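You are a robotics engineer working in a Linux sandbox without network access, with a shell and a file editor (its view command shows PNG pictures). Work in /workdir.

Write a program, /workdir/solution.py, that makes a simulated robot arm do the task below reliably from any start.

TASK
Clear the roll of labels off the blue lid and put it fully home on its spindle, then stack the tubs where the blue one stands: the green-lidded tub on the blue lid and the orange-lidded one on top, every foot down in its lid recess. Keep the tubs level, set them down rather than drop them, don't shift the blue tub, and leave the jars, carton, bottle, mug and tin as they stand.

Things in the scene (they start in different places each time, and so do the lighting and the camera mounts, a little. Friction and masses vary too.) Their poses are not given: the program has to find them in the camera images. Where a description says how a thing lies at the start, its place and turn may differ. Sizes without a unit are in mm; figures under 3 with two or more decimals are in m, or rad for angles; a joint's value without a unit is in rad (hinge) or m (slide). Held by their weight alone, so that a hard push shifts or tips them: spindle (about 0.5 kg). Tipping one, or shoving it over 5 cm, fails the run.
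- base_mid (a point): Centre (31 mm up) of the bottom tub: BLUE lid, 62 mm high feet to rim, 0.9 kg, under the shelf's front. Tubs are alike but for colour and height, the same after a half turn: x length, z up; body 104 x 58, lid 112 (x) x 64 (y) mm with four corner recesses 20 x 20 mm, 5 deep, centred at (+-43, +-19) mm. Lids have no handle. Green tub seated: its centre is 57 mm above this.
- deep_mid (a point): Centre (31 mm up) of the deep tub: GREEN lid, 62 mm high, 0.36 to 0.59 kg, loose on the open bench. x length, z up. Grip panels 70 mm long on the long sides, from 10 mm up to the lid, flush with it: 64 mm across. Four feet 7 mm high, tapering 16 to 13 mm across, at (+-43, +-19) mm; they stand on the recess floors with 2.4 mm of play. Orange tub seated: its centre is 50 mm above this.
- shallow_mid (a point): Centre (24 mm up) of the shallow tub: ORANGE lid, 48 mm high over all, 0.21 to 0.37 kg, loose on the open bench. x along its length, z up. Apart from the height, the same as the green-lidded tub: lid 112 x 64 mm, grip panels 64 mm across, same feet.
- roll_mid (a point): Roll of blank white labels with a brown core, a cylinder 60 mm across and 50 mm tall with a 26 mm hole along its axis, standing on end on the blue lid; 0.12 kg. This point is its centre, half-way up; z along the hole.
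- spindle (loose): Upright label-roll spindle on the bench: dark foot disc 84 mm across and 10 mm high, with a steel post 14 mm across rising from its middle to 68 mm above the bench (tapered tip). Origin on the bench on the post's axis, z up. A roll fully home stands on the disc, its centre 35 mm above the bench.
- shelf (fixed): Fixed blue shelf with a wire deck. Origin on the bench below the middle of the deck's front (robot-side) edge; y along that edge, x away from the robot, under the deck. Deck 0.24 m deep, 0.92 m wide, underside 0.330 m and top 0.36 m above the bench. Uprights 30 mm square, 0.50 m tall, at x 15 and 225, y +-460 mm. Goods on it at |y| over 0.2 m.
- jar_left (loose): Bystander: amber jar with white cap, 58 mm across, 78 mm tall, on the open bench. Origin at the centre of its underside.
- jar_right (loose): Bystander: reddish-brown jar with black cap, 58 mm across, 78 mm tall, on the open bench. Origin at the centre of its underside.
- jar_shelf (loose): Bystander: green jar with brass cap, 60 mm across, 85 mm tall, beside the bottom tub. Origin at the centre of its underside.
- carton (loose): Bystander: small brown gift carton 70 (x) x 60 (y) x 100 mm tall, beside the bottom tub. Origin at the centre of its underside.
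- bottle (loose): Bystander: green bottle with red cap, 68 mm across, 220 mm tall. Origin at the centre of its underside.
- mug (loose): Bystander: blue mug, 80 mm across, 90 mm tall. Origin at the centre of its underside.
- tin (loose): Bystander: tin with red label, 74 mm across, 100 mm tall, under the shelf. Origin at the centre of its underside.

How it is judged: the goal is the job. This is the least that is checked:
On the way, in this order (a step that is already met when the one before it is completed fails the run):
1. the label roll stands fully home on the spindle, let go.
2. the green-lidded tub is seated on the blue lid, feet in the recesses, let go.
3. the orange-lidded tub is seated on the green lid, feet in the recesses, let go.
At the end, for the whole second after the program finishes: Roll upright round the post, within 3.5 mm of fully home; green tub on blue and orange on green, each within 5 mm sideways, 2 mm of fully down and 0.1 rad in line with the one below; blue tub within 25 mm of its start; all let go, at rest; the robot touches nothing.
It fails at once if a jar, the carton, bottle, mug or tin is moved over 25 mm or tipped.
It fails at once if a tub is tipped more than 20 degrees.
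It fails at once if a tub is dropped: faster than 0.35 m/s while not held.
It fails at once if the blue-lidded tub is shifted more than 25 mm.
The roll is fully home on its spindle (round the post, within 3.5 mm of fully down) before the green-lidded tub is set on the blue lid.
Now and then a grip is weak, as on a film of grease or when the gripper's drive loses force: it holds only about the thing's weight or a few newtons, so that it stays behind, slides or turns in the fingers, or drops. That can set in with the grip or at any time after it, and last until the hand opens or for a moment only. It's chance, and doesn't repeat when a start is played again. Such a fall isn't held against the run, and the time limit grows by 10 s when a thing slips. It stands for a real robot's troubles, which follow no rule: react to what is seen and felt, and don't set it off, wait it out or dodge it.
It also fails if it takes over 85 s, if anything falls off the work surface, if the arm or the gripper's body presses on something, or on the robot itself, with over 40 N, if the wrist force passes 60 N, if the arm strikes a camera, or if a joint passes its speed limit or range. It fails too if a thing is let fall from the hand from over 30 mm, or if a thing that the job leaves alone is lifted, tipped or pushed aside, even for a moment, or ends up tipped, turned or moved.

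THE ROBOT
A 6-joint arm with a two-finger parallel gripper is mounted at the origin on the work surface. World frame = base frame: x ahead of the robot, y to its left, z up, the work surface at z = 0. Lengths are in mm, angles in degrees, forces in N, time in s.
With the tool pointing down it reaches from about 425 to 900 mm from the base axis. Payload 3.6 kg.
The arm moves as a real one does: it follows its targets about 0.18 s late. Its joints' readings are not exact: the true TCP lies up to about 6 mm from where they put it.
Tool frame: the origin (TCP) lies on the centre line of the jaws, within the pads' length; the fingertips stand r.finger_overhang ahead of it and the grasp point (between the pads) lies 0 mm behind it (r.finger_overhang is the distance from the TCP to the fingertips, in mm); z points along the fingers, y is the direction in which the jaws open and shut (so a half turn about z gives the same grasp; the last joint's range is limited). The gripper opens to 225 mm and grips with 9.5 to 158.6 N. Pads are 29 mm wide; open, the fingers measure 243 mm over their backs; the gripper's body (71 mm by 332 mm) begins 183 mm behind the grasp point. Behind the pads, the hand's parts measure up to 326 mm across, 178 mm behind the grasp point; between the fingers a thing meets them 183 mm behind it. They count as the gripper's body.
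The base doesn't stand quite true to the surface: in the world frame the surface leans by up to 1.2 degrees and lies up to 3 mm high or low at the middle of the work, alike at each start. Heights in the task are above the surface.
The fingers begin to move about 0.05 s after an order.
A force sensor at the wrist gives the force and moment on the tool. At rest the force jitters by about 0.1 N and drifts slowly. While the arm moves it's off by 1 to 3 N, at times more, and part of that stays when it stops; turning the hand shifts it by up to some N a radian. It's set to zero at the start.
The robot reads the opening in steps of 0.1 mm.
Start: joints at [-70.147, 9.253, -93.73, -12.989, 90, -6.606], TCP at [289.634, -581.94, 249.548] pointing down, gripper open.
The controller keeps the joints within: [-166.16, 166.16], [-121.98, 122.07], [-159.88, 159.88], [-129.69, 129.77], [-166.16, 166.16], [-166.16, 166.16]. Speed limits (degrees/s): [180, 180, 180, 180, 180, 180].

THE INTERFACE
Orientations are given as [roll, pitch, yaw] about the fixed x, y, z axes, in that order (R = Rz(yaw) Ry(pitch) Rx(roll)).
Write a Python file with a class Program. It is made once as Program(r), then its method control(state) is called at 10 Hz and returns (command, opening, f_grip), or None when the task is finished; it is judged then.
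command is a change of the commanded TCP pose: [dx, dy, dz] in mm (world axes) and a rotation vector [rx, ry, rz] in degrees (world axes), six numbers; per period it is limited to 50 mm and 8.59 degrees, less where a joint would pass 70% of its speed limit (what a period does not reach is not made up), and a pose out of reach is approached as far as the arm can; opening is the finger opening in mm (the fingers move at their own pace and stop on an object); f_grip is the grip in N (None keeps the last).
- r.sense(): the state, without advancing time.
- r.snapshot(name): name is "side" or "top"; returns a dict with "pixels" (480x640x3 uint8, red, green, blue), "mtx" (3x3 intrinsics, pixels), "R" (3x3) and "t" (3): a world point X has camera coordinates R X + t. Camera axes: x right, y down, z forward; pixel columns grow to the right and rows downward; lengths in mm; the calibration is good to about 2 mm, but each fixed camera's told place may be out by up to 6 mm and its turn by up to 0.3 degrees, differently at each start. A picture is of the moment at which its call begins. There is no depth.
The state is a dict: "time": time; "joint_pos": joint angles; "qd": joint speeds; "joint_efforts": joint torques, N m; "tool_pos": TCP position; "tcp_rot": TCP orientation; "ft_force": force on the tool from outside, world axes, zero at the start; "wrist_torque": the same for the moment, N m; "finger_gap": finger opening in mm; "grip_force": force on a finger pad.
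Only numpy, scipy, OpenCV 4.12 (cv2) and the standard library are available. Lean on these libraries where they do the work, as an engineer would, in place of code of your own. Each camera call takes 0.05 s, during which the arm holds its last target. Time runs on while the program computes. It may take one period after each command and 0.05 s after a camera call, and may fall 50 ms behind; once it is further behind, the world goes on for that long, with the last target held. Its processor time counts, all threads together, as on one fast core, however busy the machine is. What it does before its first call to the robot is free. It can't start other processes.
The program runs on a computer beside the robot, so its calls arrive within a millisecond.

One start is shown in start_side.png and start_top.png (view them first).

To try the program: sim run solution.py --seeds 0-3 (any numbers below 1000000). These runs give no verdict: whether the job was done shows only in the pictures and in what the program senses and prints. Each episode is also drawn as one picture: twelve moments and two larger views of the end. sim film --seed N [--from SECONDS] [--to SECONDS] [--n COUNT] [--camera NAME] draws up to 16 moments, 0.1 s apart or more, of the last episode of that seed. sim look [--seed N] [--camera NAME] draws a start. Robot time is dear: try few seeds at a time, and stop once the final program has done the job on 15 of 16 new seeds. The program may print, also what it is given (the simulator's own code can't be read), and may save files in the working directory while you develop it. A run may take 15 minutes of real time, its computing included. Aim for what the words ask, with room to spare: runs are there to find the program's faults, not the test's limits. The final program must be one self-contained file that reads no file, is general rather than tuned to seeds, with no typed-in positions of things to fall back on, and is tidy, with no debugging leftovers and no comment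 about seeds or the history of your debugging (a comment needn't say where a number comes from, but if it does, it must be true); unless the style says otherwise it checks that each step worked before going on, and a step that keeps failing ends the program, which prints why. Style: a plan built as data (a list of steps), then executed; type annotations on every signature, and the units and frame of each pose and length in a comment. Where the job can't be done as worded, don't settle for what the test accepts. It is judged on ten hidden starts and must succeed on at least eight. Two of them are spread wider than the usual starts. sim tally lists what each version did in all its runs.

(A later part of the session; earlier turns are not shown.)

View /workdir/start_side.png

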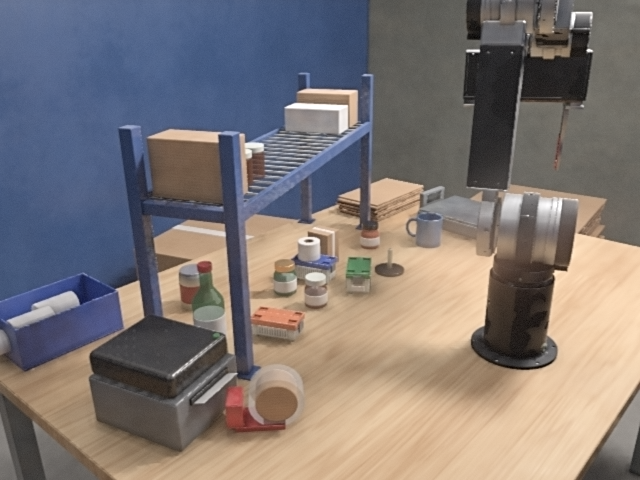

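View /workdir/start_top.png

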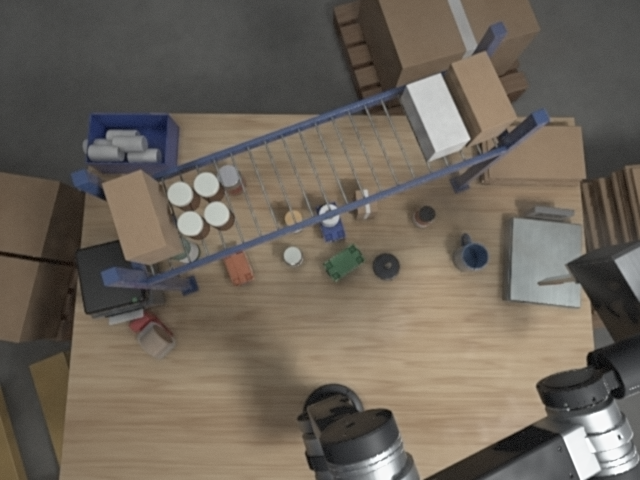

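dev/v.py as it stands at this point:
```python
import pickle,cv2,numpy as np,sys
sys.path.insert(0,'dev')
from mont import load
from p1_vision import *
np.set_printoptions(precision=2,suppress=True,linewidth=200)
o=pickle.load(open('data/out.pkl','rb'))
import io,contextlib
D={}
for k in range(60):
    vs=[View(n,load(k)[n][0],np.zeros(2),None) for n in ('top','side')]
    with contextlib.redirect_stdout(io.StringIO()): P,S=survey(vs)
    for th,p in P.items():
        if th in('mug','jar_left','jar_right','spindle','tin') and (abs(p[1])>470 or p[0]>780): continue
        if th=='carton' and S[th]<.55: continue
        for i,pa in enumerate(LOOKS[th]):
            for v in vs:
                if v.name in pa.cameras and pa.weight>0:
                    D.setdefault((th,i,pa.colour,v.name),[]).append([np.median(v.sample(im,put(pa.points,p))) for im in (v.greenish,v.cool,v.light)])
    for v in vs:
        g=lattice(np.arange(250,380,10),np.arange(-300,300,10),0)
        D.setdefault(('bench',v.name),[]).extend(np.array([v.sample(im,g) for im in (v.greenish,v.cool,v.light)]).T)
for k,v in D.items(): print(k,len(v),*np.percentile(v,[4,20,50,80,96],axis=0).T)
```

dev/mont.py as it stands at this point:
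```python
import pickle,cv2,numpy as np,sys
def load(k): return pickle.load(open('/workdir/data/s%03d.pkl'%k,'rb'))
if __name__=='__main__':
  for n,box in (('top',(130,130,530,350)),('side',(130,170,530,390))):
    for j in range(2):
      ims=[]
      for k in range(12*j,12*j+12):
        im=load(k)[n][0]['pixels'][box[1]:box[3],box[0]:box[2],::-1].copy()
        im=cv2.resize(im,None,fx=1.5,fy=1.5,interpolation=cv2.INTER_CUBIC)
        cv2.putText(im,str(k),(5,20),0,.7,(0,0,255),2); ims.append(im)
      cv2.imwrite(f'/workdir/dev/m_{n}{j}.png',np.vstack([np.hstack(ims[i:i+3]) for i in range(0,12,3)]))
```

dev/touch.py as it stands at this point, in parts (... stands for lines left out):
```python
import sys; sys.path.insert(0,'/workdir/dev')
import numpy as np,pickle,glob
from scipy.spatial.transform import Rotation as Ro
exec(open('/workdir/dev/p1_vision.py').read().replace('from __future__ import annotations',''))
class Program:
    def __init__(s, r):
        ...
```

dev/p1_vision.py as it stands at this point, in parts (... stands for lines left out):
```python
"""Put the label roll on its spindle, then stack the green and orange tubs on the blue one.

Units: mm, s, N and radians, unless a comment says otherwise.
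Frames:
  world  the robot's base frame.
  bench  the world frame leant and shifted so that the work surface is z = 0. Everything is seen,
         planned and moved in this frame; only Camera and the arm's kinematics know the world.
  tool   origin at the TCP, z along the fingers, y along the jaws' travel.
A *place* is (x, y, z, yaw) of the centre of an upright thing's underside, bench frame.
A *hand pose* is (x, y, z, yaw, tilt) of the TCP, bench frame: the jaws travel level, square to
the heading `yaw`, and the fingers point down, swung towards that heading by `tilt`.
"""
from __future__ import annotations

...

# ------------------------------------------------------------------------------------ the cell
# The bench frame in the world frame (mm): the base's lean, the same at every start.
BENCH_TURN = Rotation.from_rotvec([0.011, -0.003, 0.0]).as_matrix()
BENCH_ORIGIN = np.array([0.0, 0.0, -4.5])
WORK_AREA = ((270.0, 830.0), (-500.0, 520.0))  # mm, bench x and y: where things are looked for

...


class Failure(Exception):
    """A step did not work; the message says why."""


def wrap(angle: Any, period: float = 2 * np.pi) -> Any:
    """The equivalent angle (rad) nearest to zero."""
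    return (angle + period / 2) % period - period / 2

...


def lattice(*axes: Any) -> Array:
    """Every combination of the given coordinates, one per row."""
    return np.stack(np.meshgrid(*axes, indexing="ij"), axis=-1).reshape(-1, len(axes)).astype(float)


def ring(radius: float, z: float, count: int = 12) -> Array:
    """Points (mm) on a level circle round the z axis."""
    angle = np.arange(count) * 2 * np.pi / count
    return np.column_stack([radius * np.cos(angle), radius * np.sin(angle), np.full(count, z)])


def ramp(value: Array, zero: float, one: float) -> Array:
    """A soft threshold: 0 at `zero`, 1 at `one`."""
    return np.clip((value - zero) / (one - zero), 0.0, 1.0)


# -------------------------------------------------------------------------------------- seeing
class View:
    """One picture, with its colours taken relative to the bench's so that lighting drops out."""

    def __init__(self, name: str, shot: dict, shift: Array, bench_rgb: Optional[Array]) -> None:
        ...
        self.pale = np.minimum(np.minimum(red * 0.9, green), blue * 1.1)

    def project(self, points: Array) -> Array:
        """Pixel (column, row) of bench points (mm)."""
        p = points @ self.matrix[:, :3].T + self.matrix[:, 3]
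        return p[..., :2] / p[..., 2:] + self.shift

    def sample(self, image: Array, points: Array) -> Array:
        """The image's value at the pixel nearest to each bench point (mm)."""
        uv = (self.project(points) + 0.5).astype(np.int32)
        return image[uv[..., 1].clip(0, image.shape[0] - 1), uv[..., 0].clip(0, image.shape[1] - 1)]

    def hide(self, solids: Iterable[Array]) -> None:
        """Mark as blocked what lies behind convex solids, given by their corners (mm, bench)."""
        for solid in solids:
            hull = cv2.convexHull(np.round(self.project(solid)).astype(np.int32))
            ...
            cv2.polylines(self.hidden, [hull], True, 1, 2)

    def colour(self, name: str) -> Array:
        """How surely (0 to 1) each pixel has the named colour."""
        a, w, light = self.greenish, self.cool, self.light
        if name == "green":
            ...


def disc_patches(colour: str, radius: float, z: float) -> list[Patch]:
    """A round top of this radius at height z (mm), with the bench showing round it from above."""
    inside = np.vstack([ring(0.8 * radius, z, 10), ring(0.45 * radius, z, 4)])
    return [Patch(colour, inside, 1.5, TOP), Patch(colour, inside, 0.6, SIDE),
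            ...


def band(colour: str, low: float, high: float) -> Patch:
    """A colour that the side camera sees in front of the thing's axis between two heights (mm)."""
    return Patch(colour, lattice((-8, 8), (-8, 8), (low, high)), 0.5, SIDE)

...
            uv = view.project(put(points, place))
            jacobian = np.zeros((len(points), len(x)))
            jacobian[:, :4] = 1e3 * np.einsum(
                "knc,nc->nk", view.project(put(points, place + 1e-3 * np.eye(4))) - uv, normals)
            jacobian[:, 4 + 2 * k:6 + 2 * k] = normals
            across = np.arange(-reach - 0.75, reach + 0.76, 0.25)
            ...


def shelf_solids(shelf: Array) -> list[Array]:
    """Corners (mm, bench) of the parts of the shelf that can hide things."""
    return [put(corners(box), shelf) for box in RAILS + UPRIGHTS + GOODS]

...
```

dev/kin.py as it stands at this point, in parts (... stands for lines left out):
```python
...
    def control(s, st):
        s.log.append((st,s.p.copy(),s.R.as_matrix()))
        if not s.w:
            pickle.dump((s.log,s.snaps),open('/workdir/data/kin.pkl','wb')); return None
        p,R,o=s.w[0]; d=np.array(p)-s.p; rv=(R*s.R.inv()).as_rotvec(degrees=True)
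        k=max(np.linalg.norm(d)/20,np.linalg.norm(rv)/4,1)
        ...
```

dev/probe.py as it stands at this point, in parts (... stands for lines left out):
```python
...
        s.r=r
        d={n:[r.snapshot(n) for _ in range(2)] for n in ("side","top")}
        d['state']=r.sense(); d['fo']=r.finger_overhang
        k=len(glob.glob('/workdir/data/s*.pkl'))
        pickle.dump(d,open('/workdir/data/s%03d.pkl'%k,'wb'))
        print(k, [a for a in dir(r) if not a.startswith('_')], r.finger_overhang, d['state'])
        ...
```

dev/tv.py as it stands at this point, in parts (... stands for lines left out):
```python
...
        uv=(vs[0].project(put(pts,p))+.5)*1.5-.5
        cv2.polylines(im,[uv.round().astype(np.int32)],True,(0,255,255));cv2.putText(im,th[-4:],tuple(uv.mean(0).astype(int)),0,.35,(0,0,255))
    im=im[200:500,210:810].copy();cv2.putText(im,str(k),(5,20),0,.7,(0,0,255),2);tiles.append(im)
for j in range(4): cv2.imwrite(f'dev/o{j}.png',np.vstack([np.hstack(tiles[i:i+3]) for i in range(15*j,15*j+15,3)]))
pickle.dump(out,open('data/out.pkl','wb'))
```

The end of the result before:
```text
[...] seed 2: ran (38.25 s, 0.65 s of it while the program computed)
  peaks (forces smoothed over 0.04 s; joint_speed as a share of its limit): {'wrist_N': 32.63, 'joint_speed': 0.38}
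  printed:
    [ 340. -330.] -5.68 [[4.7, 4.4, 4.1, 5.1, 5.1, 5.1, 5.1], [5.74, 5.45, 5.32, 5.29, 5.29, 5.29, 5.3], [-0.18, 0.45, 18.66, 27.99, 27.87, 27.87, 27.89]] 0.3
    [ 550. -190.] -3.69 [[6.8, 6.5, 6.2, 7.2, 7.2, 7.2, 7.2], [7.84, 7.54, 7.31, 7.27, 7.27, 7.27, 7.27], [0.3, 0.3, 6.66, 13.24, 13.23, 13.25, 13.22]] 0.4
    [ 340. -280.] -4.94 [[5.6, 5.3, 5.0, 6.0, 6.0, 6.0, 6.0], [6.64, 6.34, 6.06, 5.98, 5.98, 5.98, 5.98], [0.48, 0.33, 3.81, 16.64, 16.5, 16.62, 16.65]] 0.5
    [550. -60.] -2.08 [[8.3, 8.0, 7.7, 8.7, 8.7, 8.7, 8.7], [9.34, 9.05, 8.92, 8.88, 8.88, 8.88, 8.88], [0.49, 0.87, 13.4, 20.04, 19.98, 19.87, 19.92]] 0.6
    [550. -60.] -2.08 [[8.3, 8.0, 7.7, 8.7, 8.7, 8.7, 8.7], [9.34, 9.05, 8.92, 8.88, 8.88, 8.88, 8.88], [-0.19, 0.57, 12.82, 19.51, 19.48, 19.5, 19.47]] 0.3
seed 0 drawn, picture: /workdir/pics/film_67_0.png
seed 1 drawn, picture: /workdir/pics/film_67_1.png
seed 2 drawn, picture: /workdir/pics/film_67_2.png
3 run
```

```bash
cd /workdir; python3 - <<'E'
s=open('dev/p1_vision.py').read()
s=s.replace('[0.011, -0.003, 0.0]','[0.0126, 0.0, 0.0]').replace('0.0, -4.5]','0.0, -1.3]')
open('dev/p1_vision.py','w').write(s)
E
cat > dev/v.py <<'E'
import pickle,cv2,numpy as np,sys
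sys.path.insert(0,'dev')
from p1_vision import *
log,sn=pickle.load(open('data/kin.pkl','rb'));T=[]
for i in (1,2,3,5,6,7):
    st=sn[i][0];R=Rotation.from_euler('xyz',st['tcp_rot'],degrees=True).as_matrix()
    for j,n in ((1,'side'),(2,'top')):
        v=View(n,sn[i][j],np.zeros(2),np.array([140.,120,100]))
        f=lambda p:(p@R.T+st['tool_pos']-BENCH_ORIGIN)@BENCH_TURN
        g=st['finger_gap']/2
        c=v.project(f(np.array([0,0,-200.]))).astype(int)-110;c=np.clip(c,0,[420,260])
        im=cv2.resize(sn[i][j]['pixels'][c[1]:c[1]+220,c[0]:c[0]+220,::-1],None,fx=2.25,fy=2.25,interpolation=cv2.INTER_CUBIC)
        for b in (((-35.5,-166,-315),(35.5,166,-183)),((-14.5,g,-183),(14.5,g+9,11)),((-14.5,-g-9,-183),(14.5,-g,11))):
            C=corners(b);uv=(v.project(f(C))-c+.5)*2.25-.5
            for a in range(8):
                for k in (1,2,4):
                    if a&k: cv2.line(im,tuple((uv[a]*8).astype(int)),tuple((uv[a^k]*8).astype(int)),(0,255,255),1,8,3)
        T.append(im)
cv2.imwrite('dev/z.png',np.vstack([np.hstack(T[i:i+4]) for i in range(0,12,4)]))
E
python3 dev/v.py
```

View /workdir/dev/z.png

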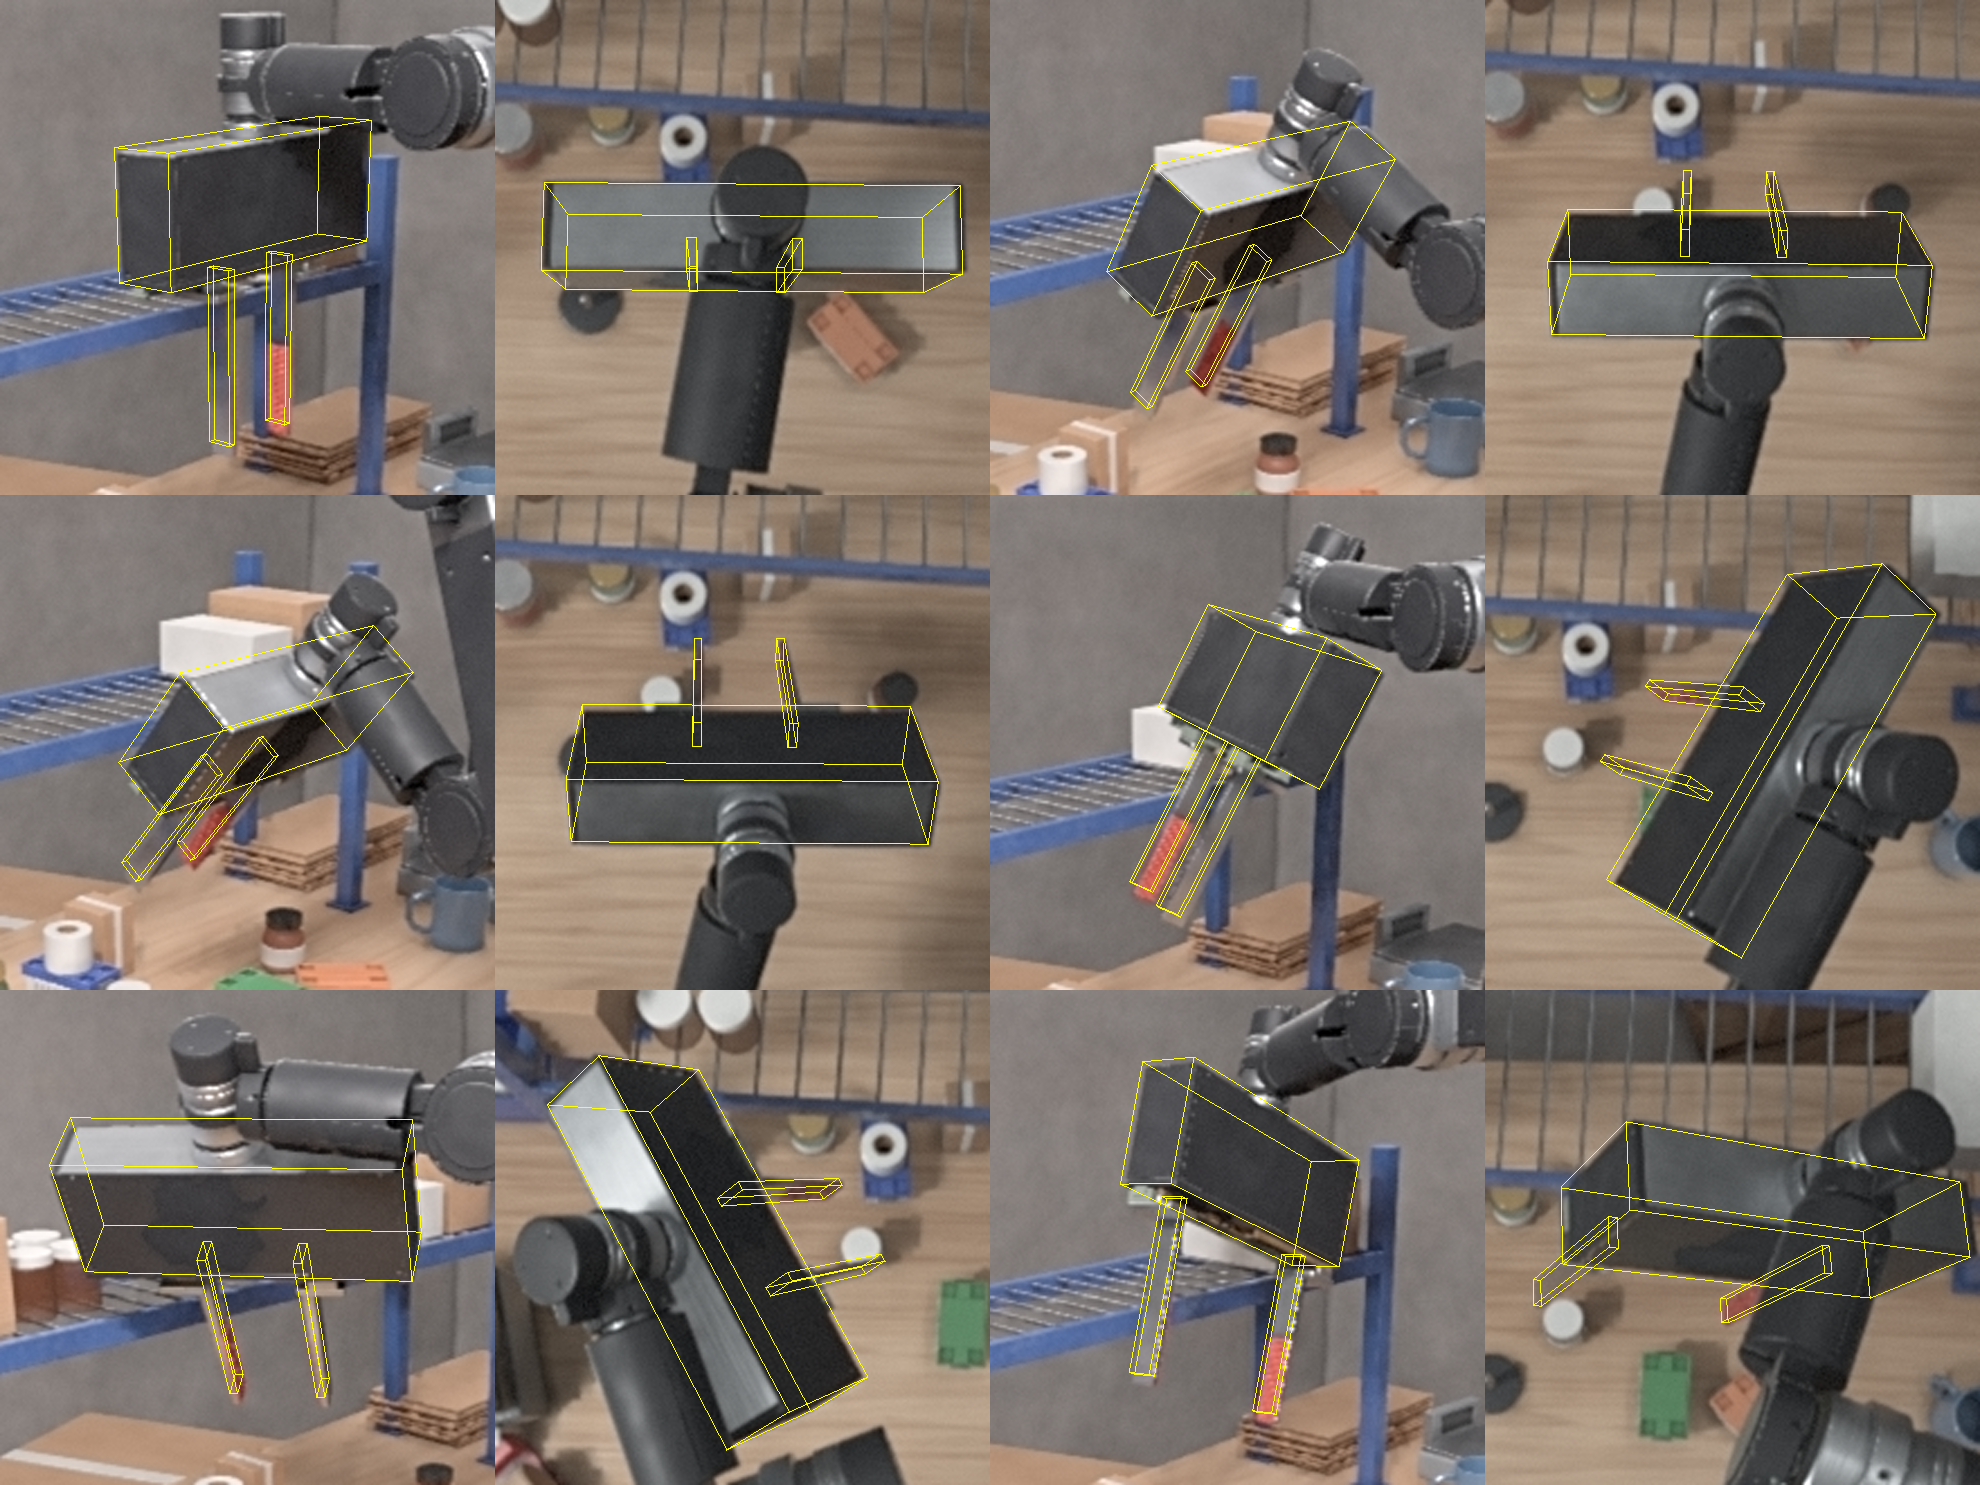

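```bash
cd /workdir; cat > dev/a_see.py <<'E'
"""Put the label roll on its spindle, then stack the green and orange tubs on the blue one.

Units: mm, s, N and radians, unless a comment says otherwise.
Frames:
  world  the robot's base frame. Only View, solve_arm and Arm deal with it.
  bench  the world frame leant so that the work surface is z = 0. All else is in this frame.
  hand   origin at the TCP, y along the jaws' travel, z from the fingertips towards the wrist.
  A thing's own frame has its origin at the centre of its underside, x along its length, z up.
A *pose* is (x, y, z, yaw, tilt) in the bench frame, mm and rad: a frame turned by `yaw` about the
vertical, with its x axis raised by `tilt`. The jaws thus always travel level, and a hand with a
positive tilt reaches forward along its heading, as it must to get under the shelf.
"""
from __future__ import annotations

from dataclasses import dataclass
from typing import Any, Callable, Generator, Iterable, Optional

import cv2
import numpy as np
from scipy.ndimage import map_coordinates
from scipy.sparse.csgraph import dijkstra
from scipy.spatial.transform import Rotation

cv2.setNumThreads(1)
Array = np.ndarray
Box = tuple[tuple[float, float, float], tuple[float, float, float]]  # low and high corner, mm
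Zone = tuple[tuple[float, float], tuple[float, float]]  # x from and to, y from and to, mm
rad = np.radians

# ==================================================================================== the cell
# The bench frame in the world frame (mm), measured by touching the surface with the fingertips.
BENCH_TURN = Rotation.from_rotvec([0.0126, 0.0, 0.0]).as_matrix()
BENCH_ORIGIN = np.array([0.0, 0.0, -1.3])
WORK_AREA: Zone = ((250, 830), (-500, 520))  # bench frame: where things are looked for

# Sizes in mm, each in its thing's own frame. A tub's or the carton's "radius" is half its width.
TUBS = ("blue", "green", "orange")
HEIGHT = {"blue": 62, "green": 62, "orange": 48, "roll": 50, "spindle": 68, "jar_left": 78,
          "jar_right": 78, "jar_shelf": 85, "carton": 100, "bottle": 220, "mug": 90, "tin": 100}
RADIUS = {"blue": 32, "green": 32, "orange": 32, "roll": 30, "spindle": 42, "jar_left": 29,
          "jar_right": 29, "jar_shelf": 30, "carton": 30, "bottle": 34, "mug": 40, "tin": 37}
HALF_LENGTH = {"blue": 56, "green": 56, "orange": 56, "carton": 35}  # the rest are round
LID = (55.3, 31.3, 12.5)  # a bevelled lid as it shows in a picture: half length, half width, depth
RECESS_DEPTH, HOLE_RADIUS, DISC_HEIGHT, BOTTLE_SHOULDER, BOTTLE_NECK = 5.0, 13.0, 10.0, 160.0, 17.0
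# The shelf's parts, shelf frame.
UPRIGHTS = [((x - 15, y - 15, 0), (x + 15, y + 15, 500)) for x in (15, 225) for y in (-460, 460)]
GOODS = [((15, 200, 360), (240, 445, 480)), ((15, -445, 360), (240, -200, 480))]
RAILS = [((0, -460, 330), (12, 460, 360)), ((228, -460, 330), (240, 460, 360))]
DECK = ((0, -460, 330), (240, 460, 360))
# The gripper's body and one finger's size, hand frame.
BODY = ((-35.5, -166, 183), (35.5, 166, 313))
PAD_WIDTH, FINGER_THICKNESS, FINGER_TIP = 29.0, 9.0, 11.0


class Failure(Exception):
    """A step did not work; the message says why."""


# ==================================================================================== geometry
def pose(x: float = 0, y: float = 0, z: float = 0, yaw: float = 0, tilt: float = 0) -> Array:
    """A pose, or a change of one (mm, rad)."""
    return np.array([x, y, z, yaw, tilt], float)


def wrap(angle: Any, period: float = 2 * np.pi) -> Any:
    """The equivalent angle (rad) nearest to zero."""
    return (angle + period / 2) % period - period / 2


def put(points: Array, poses: Array) -> Array:
    """Points (N, 3; mm) given in the frame of each pose (..., 5), in the bench frame (..., N, 3)."""
    x, y, z = points.T
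    if poses[..., 4].any():
        c, s = np.cos(poses[..., 4:5]), np.sin(poses[..., 4:5])
        x, z = c * x - s * z, s * x + c * z
    c, s = np.cos(poses[..., 3:4]), np.sin(poses[..., 3:4])
    return np.stack([poses[..., 0:1] + c * x - s * y, poses[..., 1:2] + s * x + c * y,
                     poses[..., 2:3] + z], axis=-1)


def compose(poses: Array, offset: Array) -> Array:
    """Each pose moved by `offset` (mm, rad), whose x and y lie level, along and across its heading."""
    c, s = np.cos(poses[..., 3]), np.sin(poses[..., 3])
    moved = poses + offset
    moved[..., 0] = poses[..., 0] + c * offset[..., 0] - s * offset[..., 1]
    moved[..., 1] = poses[..., 1] + s * offset[..., 0] + c * offset[..., 1]
    return moved


def offset_between(start: Array, end: Array) -> Array:
    """The offset (mm, rad) for which compose(start, offset) is `end`."""
    return compose(pose(yaw=-start[3]), end - start) + pose(yaw=start[3])


def lattice(*axes: Any) -> Array:
    """Every combination of the given coordinates, one per row."""
    return np.stack(np.meshgrid(*axes, indexing="ij"), axis=-1).reshape(-1, len(axes)).astype(float)


def ring(radius: float, z: float, count: int = 12) -> Array:
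    """Points (mm) on a level circle round the z axis."""
    angle = np.arange(count) * 2 * np.pi / count
    return np.column_stack([radius * np.cos(angle), radius * np.sin(angle), np.full(count, z)])


def corners(box: Box) -> Array:
    """The eight corners (mm) of a box."""
    return lattice(*zip(*box))


def ramp(value: Array, zero: float, one: float) -> Array:
    """A soft threshold: 0 at `zero`, 1 at `one`."""
    return np.clip((value - zero) / (one - zero), 0.0, 1.0)


def shape(thing: str) -> Array:
    """Corners (mm, own frame) of a convex solid that stands for the thing."""
    radius, top = RADIUS[thing], HEIGHT[thing]
    if thing in HALF_LENGTH:
        return corners(((-HALF_LENGTH[thing], -radius, 0), (HALF_LENGTH[thing], radius, top)))
    if thing == "bottle":
        return np.vstack([ring(radius, 0), ring(radius, BOTTLE_SHOULDER - 25), ring(BOTTLE_NECK, top)])
    return np.vstack([ring(radius, 0), ring(radius, DISC_HEIGHT if thing == "spindle" else top)])


# ====================================================================================== seeing
TOP, SIDE = ("top",), ("side",)


class View:
    """One picture, with its colours taken relative to the bench's so that lighting drops out."""

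    def __init__(self, name: str, shot: dict[str, Array], first: Optional[View] = None) -> None:
        """`first` is the same camera's picture of the start, when the arm was out of the way."""
        self.name = name
        turn, offset = shot["R"] @ BENCH_TURN, shot["R"] @ BENCH_ORIGIN + shot["t"]
        self.matrix = shot["mtx"] @ np.column_stack([turn, offset])  # from bench mm to px
        self.centre = -turn.T @ offset  # mm, bench
        self.shift = first.shift.copy() if first else np.zeros(2)  # px, added to the calibration
        self.hidden = np.zeros(shot["pixels"].shape[:2], np.uint8)  # 1 where the view is blocked
        rgb = cv2.GaussianBlur(shot["pixels"].astype(np.float32), (0, 0), 0.6)
        bench = lattice(np.arange(300, 700, 20), np.arange(-300, 300, 20), 0)
        self.wood = first.wood if first else np.median(self.sample(rgb, bench), axis=0)
        red, green, blue = cv2.split(rgb / self.wood)
        haze = float(np.clip(0.33 * self.wood.mean() / (self.wood[0] - self.wood[2]), 0.8, 2.0))
        self.light = (red + green + blue) / 3 + 0.05
        self.greenish = haze * (green - (red + blue) / 2) / self.light
        self.cool = haze * (blue - red) / self.light
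        self.pale = np.minimum(np.minimum(red * 0.9, green), blue * 1.1)

    def project(self, points: Array) -> Array:
        """Pixel (column, row) of bench points (mm)."""
        p = points @ self.matrix[:, :3].T + self.matrix[:, 3]
        return p[..., :2] / p[..., 2:] + self.shift

    def sample(self, image: Array, points: Array) -> Array:
        """The image's value at the pixel nearest to each bench point (mm)."""
        uv = (self.project(points) + 0.5).astype(np.int32)
        return image[uv[..., 1].clip(0, image.shape[0] - 1), uv[..., 0].clip(0, image.shape[1] - 1)]

    def hide(self, solids: Iterable[Array]) -> None:
        """Mark as blocked what lies behind convex solids, given by their corners (mm, bench)."""
        for solid in solids:
            hull = cv2.convexHull(np.round(self.project(solid)).astype(np.int32))
            cv2.fillConvexPoly(self.hidden, hull, 1)

    def colour(self, name: str) -> Array:
        """How surely (0 to 1) each pixel has the named colour."""
        a, w = self.greenish, self.cool
        bands = {  # (image, value where the colour is absent, value where it is certain)
            "green": [(a, 0.07, 0.17)], "glass": [(a, 0.02, 0.06)], "blue": [(w, 0.38, 0.6)],
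            "orange": [(a, -0.03, -0.07), (w, -0.03, -0.13), (a, -0.22, -0.16)],
            "red": [(a, -0.1, -0.2), (w, 0.1, -0.05)], "rust": [(a, -0.03, -0.07), (w, 0.05, -0.05)],
            "brass": [(w, -0.02, -0.1), (a, -0.01, 0.02)], "paint": [(w - 1.5 * a, 0.15, 0.65)],
            "wood": [(w, 0.17, 0.09), (w, -0.17, -0.09), (a, 0.06, 0.03), (a, -0.06, -0.03)],
            "grey": [(w, 0.04, 0.13), (w, 0.52, 0.42), (a, 0.11, 0.07), (a, -0.11, -0.07)]}
        bands["white"] = bands["grey"] + [(self.light, 0.8, 1.1)]
        bands["dark"] = bands["grey"] + [(self.light, 1.05, 0.8)]
        return np.prod([ramp(*band) for band in bands[name]], axis=0)

    def contrast(self, thing: str) -> Array:
        """An image that falls off across the outline of the thing (or of the "hand")."""
        if thing == "roll":
            return self.pale
        if thing in ("spindle", "hand"):
            return (self.cool - 0.7) * self.light
        green_share, cool_share = {"green": (2.5, 0.0), "orange": (-3.8, -0.8), "blue": (-1.3, 0.8)}[thing]
        return (green_share * self.greenish + cool_share * self.cool) * np.sqrt(self.light)


@dataclass(frozen=True)
class Patch:
    """Points (mm, thing's frame) that show a colour or, with a negative weight, do not."""
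    colour: str
    points: Array
    weight: float = 1.0
    cameras: tuple[str, ...] = TOP + SIDE


def lid_patches(tub: str) -> list[Patch]:
    """A tub's coloured lid, and other colours round it."""
    top = HEIGHT[tub]
    inside = lattice((-49, -35, -12, 12, 35, 49), (-24, 0, 24), top)
    around = np.vstack([lattice((-45, -15, 15, 45), (-42, 42), top), lattice((-66, 66), (-20, 0, 20), top)])
    return [Patch(tub, inside, 1.5, TOP), Patch(tub, inside, 0.7, SIDE), Patch(tub, around, -1.5, TOP),
            Patch(tub, around * (1.1, 1.4, 1), -0.4, SIDE)]


def disc_patches(colour: str, radius: float, z: float) -> list[Patch]:
    """A round top of this radius at height z (mm), with the bench showing round it from above."""
    inside = np.vstack([ring(0.8 * radius, z, 10), ring(0.45 * radius, z, 4)])
    return [Patch(colour, inside, 1.5, TOP), Patch(colour, inside, 0.6, SIDE),
            Patch("wood", ring(radius + 11, z), 1.0, TOP), Patch(colour, ring(radius + 10, z), -0.5, TOP)]


def band(colour: str, low: float, high: float) -> Patch:
    """A colour that the side camera sees in front of the thing's axis between two heights (mm)."""
    return Patch(colour, lattice((-8, 8), (-8, 8), (low, high)), 0.5, SIDE)


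LOOKS = {
    **{tub: lid_patches(tub) for tub in TUBS},
    "shelf": [Patch("paint", lattice((-1, 7), np.linspace(-400, 400, 14), 352), 1.5, TOP),
              Patch("paint", lattice((-28, 34), np.linspace(-400, 400, 10), 360), -1.0, TOP),
              Patch("paint", lattice(231, np.linspace(-180, 180, 8), 358), 0.5, TOP),
              Patch("wood", lattice((60, 110), np.linspace(-170, 170, 6), 360), 0.5, TOP),
              Patch("paint", lattice(15, (-460, 460), np.linspace(15, 300, 6)), 0.5)],
    "roll": [Patch("white", ring(22, 50)), Patch("white", ring(5, 50, 4), -0.5),
             Patch("white", ring(44, 50), -0.5, TOP), band("grey", 5, 20)],
    "spindle": [*disc_patches("grey", 42, 10), Patch("wood", ring(62, 5), 0.4, SIDE),
                Patch("white", ring(28, 10), -1.0, TOP)],
    "jar_left": [*disc_patches("white", 25, 78), band("grey", 8, 20)],
    "jar_right": [*disc_patches("dark", 25, 78), band("grey", 8, 20), band("rust", 38, 44)],
    "jar_shelf": [*disc_patches("brass", 25, 85), band("grey", 8, 20), band("glass", 42, 50)],
    "bottle": [Patch("red", ring(8, 215, 6), 0.4), band("glass", 120, 140), band("glass", 150, 175),
               Patch("wood", ring(22, 135, 8), -1.0, TOP), Patch("rust", ring(22, 135, 8), -0.5, TOP),
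               Patch("glass", ring(22, 135, 8), 0.4, TOP)],
    "mug": [*disc_patches("paint", 40, 90), band("paint", 10, 50), band("blue", 30, 70)],
    "tin": [*disc_patches("grey", 36, 100), band("red", 15, 50), band("red", 25, 40)],
    "carton": [Patch("white", lattice(np.linspace(-30, 30, 6), 0, 100)),
               Patch("wood", lattice((-25, 0, 25), (-21, 21), 100)),
               Patch("grey", lattice(-35, 0, (20, 40, 60, 80)), 0.5, SIDE),
               Patch("grey", lattice(-35, (-22, 22), (30, 70)), -0.5, SIDE)],
}


def match(views: list[View], thing: str, poses: Array, step: Array) -> tuple[Array, float]:
    """The pose that fits the thing's colours best, refined within `step` (mm, rad), and its score.

    The score (0 to 1) is the weighted geometric mean of how well each patch shows.
    """
    layers = []
    for view in views:
        patches = [patch for patch in LOOKS[thing] if view.name in patch.cameras]
        colours = {name: view.colour(name) for name in {patch.colour for patch in patches}}
        for patch in patches:
            image = colours[patch.colour] if patch.weight > 0 else 1 - colours[patch.colour]
            unknown = np.float32(0.3 if patch.weight > 0 and patch.colour != "wood" else 0.7)
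            floor = 0.03 if view.name == "top" else 0.12  # from the side, things hide one another
            image = cv2.GaussianBlur(np.where(view.hidden, unknown, image), (3, 3), 0.7)
            layers.append((view, patch, floor + (1 - floor) * image))
    total = sum(abs(patch.weight) for _, patch, _ in layers)

    def score(trials: Array) -> Array:
        return np.exp(sum(abs(patch.weight) * np.log(view.sample(image, put(patch.points, trials)).mean(-1))
                          for view, patch, image in layers) / total)

    moves = lattice(*[np.unique(size * np.linspace(-1, 1, 5)) for size in step])
    best = poses[np.argsort(-score(poses))[:5]]
    for scale in (1.0, 0.6, 0.3):
        trials = (best[:, None] + moves * scale).reshape(-1, 5)
        scores = score(trials)
        best = trials[[np.argmax(scores)]]
    return best[0], float(scores.max())


def find(views: list[View], thing: str, zone: Zone, frame: Array,
         taken: dict[str, Array]) -> tuple[Array, float]:
    """Search a zone of the pose `frame`, at its height, for an upright thing: its pose and score.

    Spots filled by the things in `taken` (poses, bench frame) are left out.
    """
    pitch = 13.0 if thing in TUBS else 8.0  # mm
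    spots = compose(frame[None], lattice(*[np.arange(low, high + 1, pitch) for low, high in zone], 0, 0, 0))
    free = np.all((spots[:, :2] >= np.min(WORK_AREA, 1)) & (spots[:, :2] <= np.max(WORK_AREA, 1)), axis=1)
    for other, place in taken.items():
        free &= np.linalg.norm(spots[:, :2] - place[:2], axis=1) > RADIUS[thing] + RADIUS[other]
    if not free.any():
        return frame, 0.0
    turns = thing in HALF_LENGTH
    yaws = lattice(0, 0, 0, rad(np.arange(-90, 90, 20)) if turns else 0, 0)
    return match(views, thing, (spots[free, None] + yaws).reshape(-1, 5),
                 pose(pitch, pitch, yaw=rad(14) * turns))


def outline(view: View, thing: str, place: Array) -> tuple[Array, Array]:
    """Points (mm, own frame) on the outline of a thing or the "hand", and its normals (px)."""
    if thing == "hand":
        solid = corners(BODY)
    elif thing in TUBS:
        solid = corners(((-LID[0], -LID[1], HEIGHT[thing] - LID[2]), (LID[0], LID[1], HEIGHT[thing])))
    else:
        solid = np.vstack([ring(RADIUS[thing], z, 40) for z in np.unique(shape(thing)[:, 2])])
    hull = cv2.convexHull(view.project(put(solid, place)).astype(np.float32), returnPoints=False)
    loops = [solid[hull.ravel()]]
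    if thing == "roll":
        loops.append(ring(HOLE_RADIUS + 1, HEIGHT[thing], 24))
    points, normals = [], []
    for loop in loops:
        uv = view.project(put(loop, place))
        for start, end, along in zip(loop, np.roll(loop, -1, 0), np.roll(uv, -1, 0) - uv):
            length = np.linalg.norm(end - start)
            if length > 20:
                shares = np.arange(6, length - 5, 4) / length
            else:
                shares = [] if thing in TUBS else [0.5]
            points += [start + share * (end - start) for share in shares]
            normals += [np.array([along[1], -along[0]]) / np.linalg.norm(along)] * len(shares)
    points, normals = np.array(points), np.array(normals)
    on_latch = (np.abs(points[:, 0]) > LID[0] - 1) & (np.abs(points[:, 1]) < 15)
    return points[~on_latch], normals[~on_latch]


@dataclass(frozen=True)
class Fit:
    """Where a thing's outline was found."""
    place: Array  # pose, bench frame
    sigma: Array  # mm and rad: how closely the pictures and the prior fix each coordinate
    shift: Array  # px: what the side camera's calibration seems to be out by
    support: dict[str, float]  # the share of the outline that each picture shows


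def fit_outline(views: list[View], thing: str, guess: Array, prior: Array, slack: float = 0.0) -> Fit:
    """Fit an outline to the pictures' edges, to a fraction of a pixel.

    `prior` (mm, rad; along and across the heading) is the spread allowed round the pose `guess`,
    and `slack` (px) that of the side camera against the top one.
    """
    spread = np.maximum(np.r_[prior, slack, slack], 1e-5)
    images = [view.contrast(thing) for view in views]
    x = np.zeros(7)
    for reach, scale in ((5.0, 2.5), (3.0, 1.2), (2.0, 0.7), (1.5, 0.5), (1.5, 0.5)):  # px
        place, nudged = compose(guess, x[:5]), compose(guess[None], x[:5] + 1e-3 * np.eye(5))
        normal, pull, support = np.diag(spread ** -2.0), -x / spread ** 2, {}
        for view, image in zip(views, images):
            points, normals = outline(view, thing, place)
            uv, is_side = view.project(put(points, place)), view.name == "side"
            slopes = 1e3 * np.einsum("knc,nc->nk", view.project(put(points, nudged)) - uv, normals)
            jacobian = np.hstack([slopes, normals * is_side])
            across = np.arange(-reach - 0.75, reach + 0.76, 0.25)
            line = (uv + x[5:] * is_side)[:, None] + across[:, None] * normals[:, None]
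            rows_columns = [line[..., 1], line[..., 0]]
            profile = map_coordinates(image, rows_columns, order=1, mode="nearest")
            fall = profile[:, :-6] - profile[:, 6:]
            peak = fall.max(1)
            crest = np.maximum(fall - 0.75 * peak[:, None], 1e-9)
            error = crest @ across[3:-3] / crest.sum(1)
            blocked = map_coordinates(view.hidden, rows_columns, order=0, mode="nearest")
            seen = ((peak > 0.05) & (np.maximum(fall[:, 0], fall[:, -1]) < 0.9 * peak)
                    & ~blocked[:, np.abs(across) <= 1.5].any(1))
            weight = seen * ramp(peak, 0.03, 0.13) / (1 + (error / scale) ** 2) ** 2 / 0.6 ** 2
            normal += jacobian.T @ (weight[:, None] * jacobian)
            pull += jacobian.T @ (weight * error)
            support[view.name] = float(np.mean(seen & (np.abs(error) < 0.8)))
        x += np.linalg.solve(normal, pull)
    return Fit(compose(guess, x[:5]), np.sqrt(np.diag(np.linalg.inv(normal)))[:5], x[5:], support)


def shelf_solids(shelf: Array) -> list[Array]:
    """Corners (mm, bench) of the parts of the shelf that can hide things."""
    return [put(corners(box), shelf) for box in RAILS + UPRIGHTS + GOODS]


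def align_side_camera(views: list[View], places: dict[str, Array]) -> None:
    """Shift the side picture so that it shows the loose tubs where the top picture does."""
    shifts, weights, side = [], [], views[1]
    for tub in ("green", "orange"):
        fits = [fit_outline([view], tub, match([view], tub, places[tub][None], pose(10, 10, yaw=0.1))[0],
                            pose(15, 15, yaw=0.15)) for view in views]
        seen = [side.project(fit.place[:3] + (0, 0, HEIGHT[tub])) for fit in fits]
        places[tub] = fits[0].place
        shifts.append(seen[1] - seen[0])
        weights.append(min(fits[0].support["top"], fits[1].support["side"]) ** 4)
    side.shift = np.average([*shifts, np.zeros(2)], 0, [*weights, 1e-3])


OPEN_BENCH: Zone = ((-520, 140), (-660, 660))  # shelf frame
STANDING = pose(8, 8, 0, 0.1)  # mm, rad: spread of a thing's pose as its colours give it
SURE = 0.5  # the least score at which a thing counts as found


def survey(views: list[View]) -> dict[str, Array]:
    """The pose (bench frame) of the shelf and of every thing found, from a top and a side view."""
    trials = lattice(np.arange(420, 800, 9), np.arange(-200, 201, 40), 0, rad(np.arange(-40, 41, 2.0)), 0)
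    shelf, score = match(views, "shelf", trials, pose(8, 30, yaw=rad(1.5)))
    if score < 0.4:
        raise Failure("cannot find the shelf")
    for view in views:
        view.hide(shelf_solids(shelf))
    places = {tub: find(views, tub, OPEN_BENCH, shelf, {})[0] for tub in ("green", "orange")}
    align_side_camera(views, places)
    for thing in ("green", "orange", "roll", "blue", "bottle", "mug", "jar_left", "spindle",
                  "jar_right", "jar_shelf", "tin", "carton"):
        zone, frame = OPEN_BENCH, shelf
        taken = {other: place for other, place in places.items() if other not in (thing, "roll")}
        if thing in places:
            zone, frame = ((0, 0), (0, 0)), places[thing]
        elif thing == "roll":  # on the blue lid, under the shelf's front
            zone, frame = ((-70, 130), (-250, 250)), shelf + pose(z=HEIGHT["blue"])
        elif thing == "blue":  # under the roll
            zone, frame = ((-45, 45), (-26, 26)), pose(*places["roll"][:2], yaw=shelf[3])
        elif thing in ("carton", "jar_shelf"):  # beside the blue tub
            zone, frame = ((-50, 70), (-190, 190)), pose(*places["blue"][:2], yaw=shelf[3])
        elif thing == "tin":  # under the shelf
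            zone = ((0, 240), (-440, 440))
        place, score = find(views, thing, zone, frame, taken)
        if thing in (*TUBS, "roll", "spindle"):
            if score < (0.35 if thing == "blue" else SURE):  # the roll covers part of the blue lid
                raise Failure(f"cannot find the {thing}")
            place = fit_outline(views, thing, place, STANDING, 1.0).place
        elif score < SURE and thing != "bottle":
            continue
        places[thing] = place
        for view in views:
            view.hide([put(shape(thing), place)])
    return {**places, "shelf": shelf}
E
cat > dev/tv.py <<'E'
import sys,time,pickle; sys.path.insert(0,'dev')
import a_see
from a_see import *
from mont import load
np.set_printoptions(precision=1,suppress=True,linewidth=200)
out={};tiles=[];S={}
of=a_see.find
def f(v,th,*a):
    r=of(v,th,*a);S[th]=r[1];return r
a_see.find=f
import glob
N=len(glob.glob('data/s*.pkl'))
for k in range(N):
    d=load(k); t=time.process_time()
    vs=[View(n,d[n][0]) for n in ('top','side')]
    try: P=survey(vs)
    except Failure as e: print(k,e);P={}
    out[k]=P
    print(k,'%.2f'%(time.process_time()-t),' '.join('%s %.2f'%(a[-4:],b) for a,b in S.items() if b<.7))
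    im=cv2.resize(d['top'][0]['pixels'][...,::-1],None,fx=1.5,fy=1.5)
    for th,p in P.items():
        pts=lattice((0,),(-460,460),330) if th=='shelf' else (np.array([[56,32,0],[56,-32,0],[-56,-32,0],[-56,32,0]])+(0,0,HEIGHT[th]) if th in TUBS else np.array([[35,30,100],[35,-30,100],[-35,-30,100],[-35,30,100]]) if th=='carton' else ring(42,10) if th=='spindle' else ring(17 if th=='bottle' else RADIUS[th],HEIGHT[th]))
        uv=(vs[0].project(put(pts,p))+.5)*1.5-.5
        cv2.polylines(im,[uv.round().astype(np.int32)],True,(0,255,255));cv2.putText(im,th[-4:],tuple(uv.mean(0).astype(int)),0,.35,(0,0,255))
    im=im[200:500,210:810].copy();cv2.putText(im,str(k),(5,20),0,.7,(0,0,255),2);tiles.append(im)
for j in range(N//15): cv2.imwrite(f'dev/o{j}.png',np.vstack([np.hstack(tiles[i:i+3]) for i in range(15*j,15*j+15,3)]))
cv2.imwrite('dev/ow.png',np.vstack([np.hstack([tiles[k] for k in r]) for r in ((6,11,13),(15,18,24),(34,38,41),(44,46,48),(49,53,58))]))
pickle.dump(out,open('data/out.pkl','wb'))
log,sn=pickle.load(open('data/kin.pkl','rb'));first=View('top',load(0)['top'][0])
for s in sn[1:]:
    st=s[0];R=BENCH_TURN.T@Rotation.from_euler('xyz',st['tcp_rot'],degrees=True).as_matrix()
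    h=pose(*(st['tool_pos']-BENCH_ORIGIN)@BENCH_TURN,np.arctan2(R[0,1],-R[1,1]),np.arcsin(R[2,0]))
    f=fit_outline([View('top',s[2],first)],'hand',h,pose(8,8,0,.005));print(h*[1,1,1,57,57],f.place-h,f.support,np.degrees(np.arcsin(R[2,1])).round(1))
E
export OMP_NUM_THREADS=1 OPENBLAS_NUM_THREADS=1; python3 dev/tv.py
```

View /workdir/dev/ow.png

```text
0 0.73 helf 0.66
1 0.69 tin 0.60
2 0.66 ttle 0.64 helf 0.64
3 0.66 ttle 0.65 helf 0.66
4 0.67 helf 0.61 tin 0.61
5 0.66 helf 0.61 tin 0.67
6 0.65 ange 0.67 tin 0.68
7 0.62 blue 0.65 mug 0.62 tin 0.63
8 0.64 mug 0.66 helf 0.56
9 0.60 
10 0.67 helf 0.46 tin 0.65
11 0.61 ttle 0.68 helf 0.61 tin 0.56
12 0.66 
13 0.61 helf 0.65 tin 0.56
14 0.69 mug 0.66 helf 0.70 tin 0.68
15 0.60 mug 0.67 ight 0.67 tin 0.55 rton 0.60
16 0.67 mug 0.64 tin 0.63
17 0.73 tin 0.65
18 0.62 mug 0.56 ight 0.62 helf 0.67
19 0.68 ttle 0.67 helf 0.63 rton 0.62
20 0.66 mug 0.63 tin 0.63
21 0.72 blue 0.64 helf 0.51 tin 0.69
22 0.71 mug 0.65 tin 0.56
23 0.71 helf 0.65
24 0.69 ttle 0.69 helf 0.65
25 0.66 blue 0.56 mug 0.59 left 0.69 helf 0.68
26 0.71 helf 0.53 tin 0.67
27 0.74 blue 0.70 helf 0.69 tin 0.65
28 0.68 mug 0.67 helf 0.60 tin 0.58 rton 0.69
29 0.72 helf 0.58 tin 0.62
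30 0.69 helf 0.69
31 0.68 ttle 0.64 mug 0.61 helf 0.56 tin 0.68
32 0.66 mug 0.63 tin 0.61
33 0.66 ttle 0.65 helf 0.59
34 0.58 mug 0.56 left 0.67 ight 0.66 helf 0.49 tin 0.57
35 0.72 tin 0.65
36 0.73 blue 0.64 mug 0.63
37 0.68 blue 0.64 mug 0.68 helf 0.47 tin 0.62
38 0.62 ange 0.68 helf 0.65 tin 0.59
39 0.69 mug 0.58 left 0.68 tin 0.69
40 0.73 helf 0.56
41 0.67 blue 0.64 mug 0.62 ight 0.67 helf 0.54 tin 0.66
42 0.73 helf 0.62 tin 0.66
43 0.74 
44 0.65 blue 0.65 helf 0.64 tin 0.58
45 0.70 ttle 0.67 mug 0.63 helf 0.61 tin 0.66 rton 0.55
46 0.62 mug 0.62 tin 0.60
47 0.72 
48 0.63 helf 0.67 tin 0.68
49 0.59 mug 0.62 ight 0.64 tin 0.55
50 0.63 blue 0.68 mug 0.63 tin 0.63
51 0.70 
52 0.73 mug 0.66 helf 0.59
53 0.65 ight 0.65 tin 0.56
54 0.64 helf 0.65
55 0.69 tin 0.60
56 0.72 
57 0.65 helf 0.58
58 0.61 ttle 0.48
59 0.65 ight 0.67 tin 0.69 rton 0.63
[479.9   2.9 251.6   0.    0. ] [ 1.8  1.9  0.  -0.  -0. ] {'top': 0.46825396825396826} 0.7
[559.4   2.2 202.3  -0.   29.5] [-3.2  1.   0.   0.  -0. ] {'top': 0.753968253968254} 0.7
[585.3  -1.2 197.9   0.2  39.4] [-4.2 -0.8  0.  -0.  -0. ] {'top': 0.7380952380952381} 0.4
[583.1   4.  192.7  -0.2  38.7] [-4.2  1.6 -0.   0.  -0. ] {'top': 0.7142857142857143} 1.0
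[542.9   5.  272.5  59.5  28.1] [-3.3 -6.1  0.   0.  -0. ] {'top': 0.7222222222222222} 0.7
[543.  105.  271.3 -59.9  29.4] [ 1.4  5.1  0.  -0.  -0. ] {'top': 0.5714285714285714} 0.7
[542.9   4.9 272.6   0.   -5.6] [ 1.5  2.7 -0.   0.   0. ] {'top': 0.06349206349206349} -23.9
[542.9 205.6 320.   49.8  -6.6] [ 4.   2.6  0.  -0.  -0. ] {'top': 0.4801587301587302} 0.8
```

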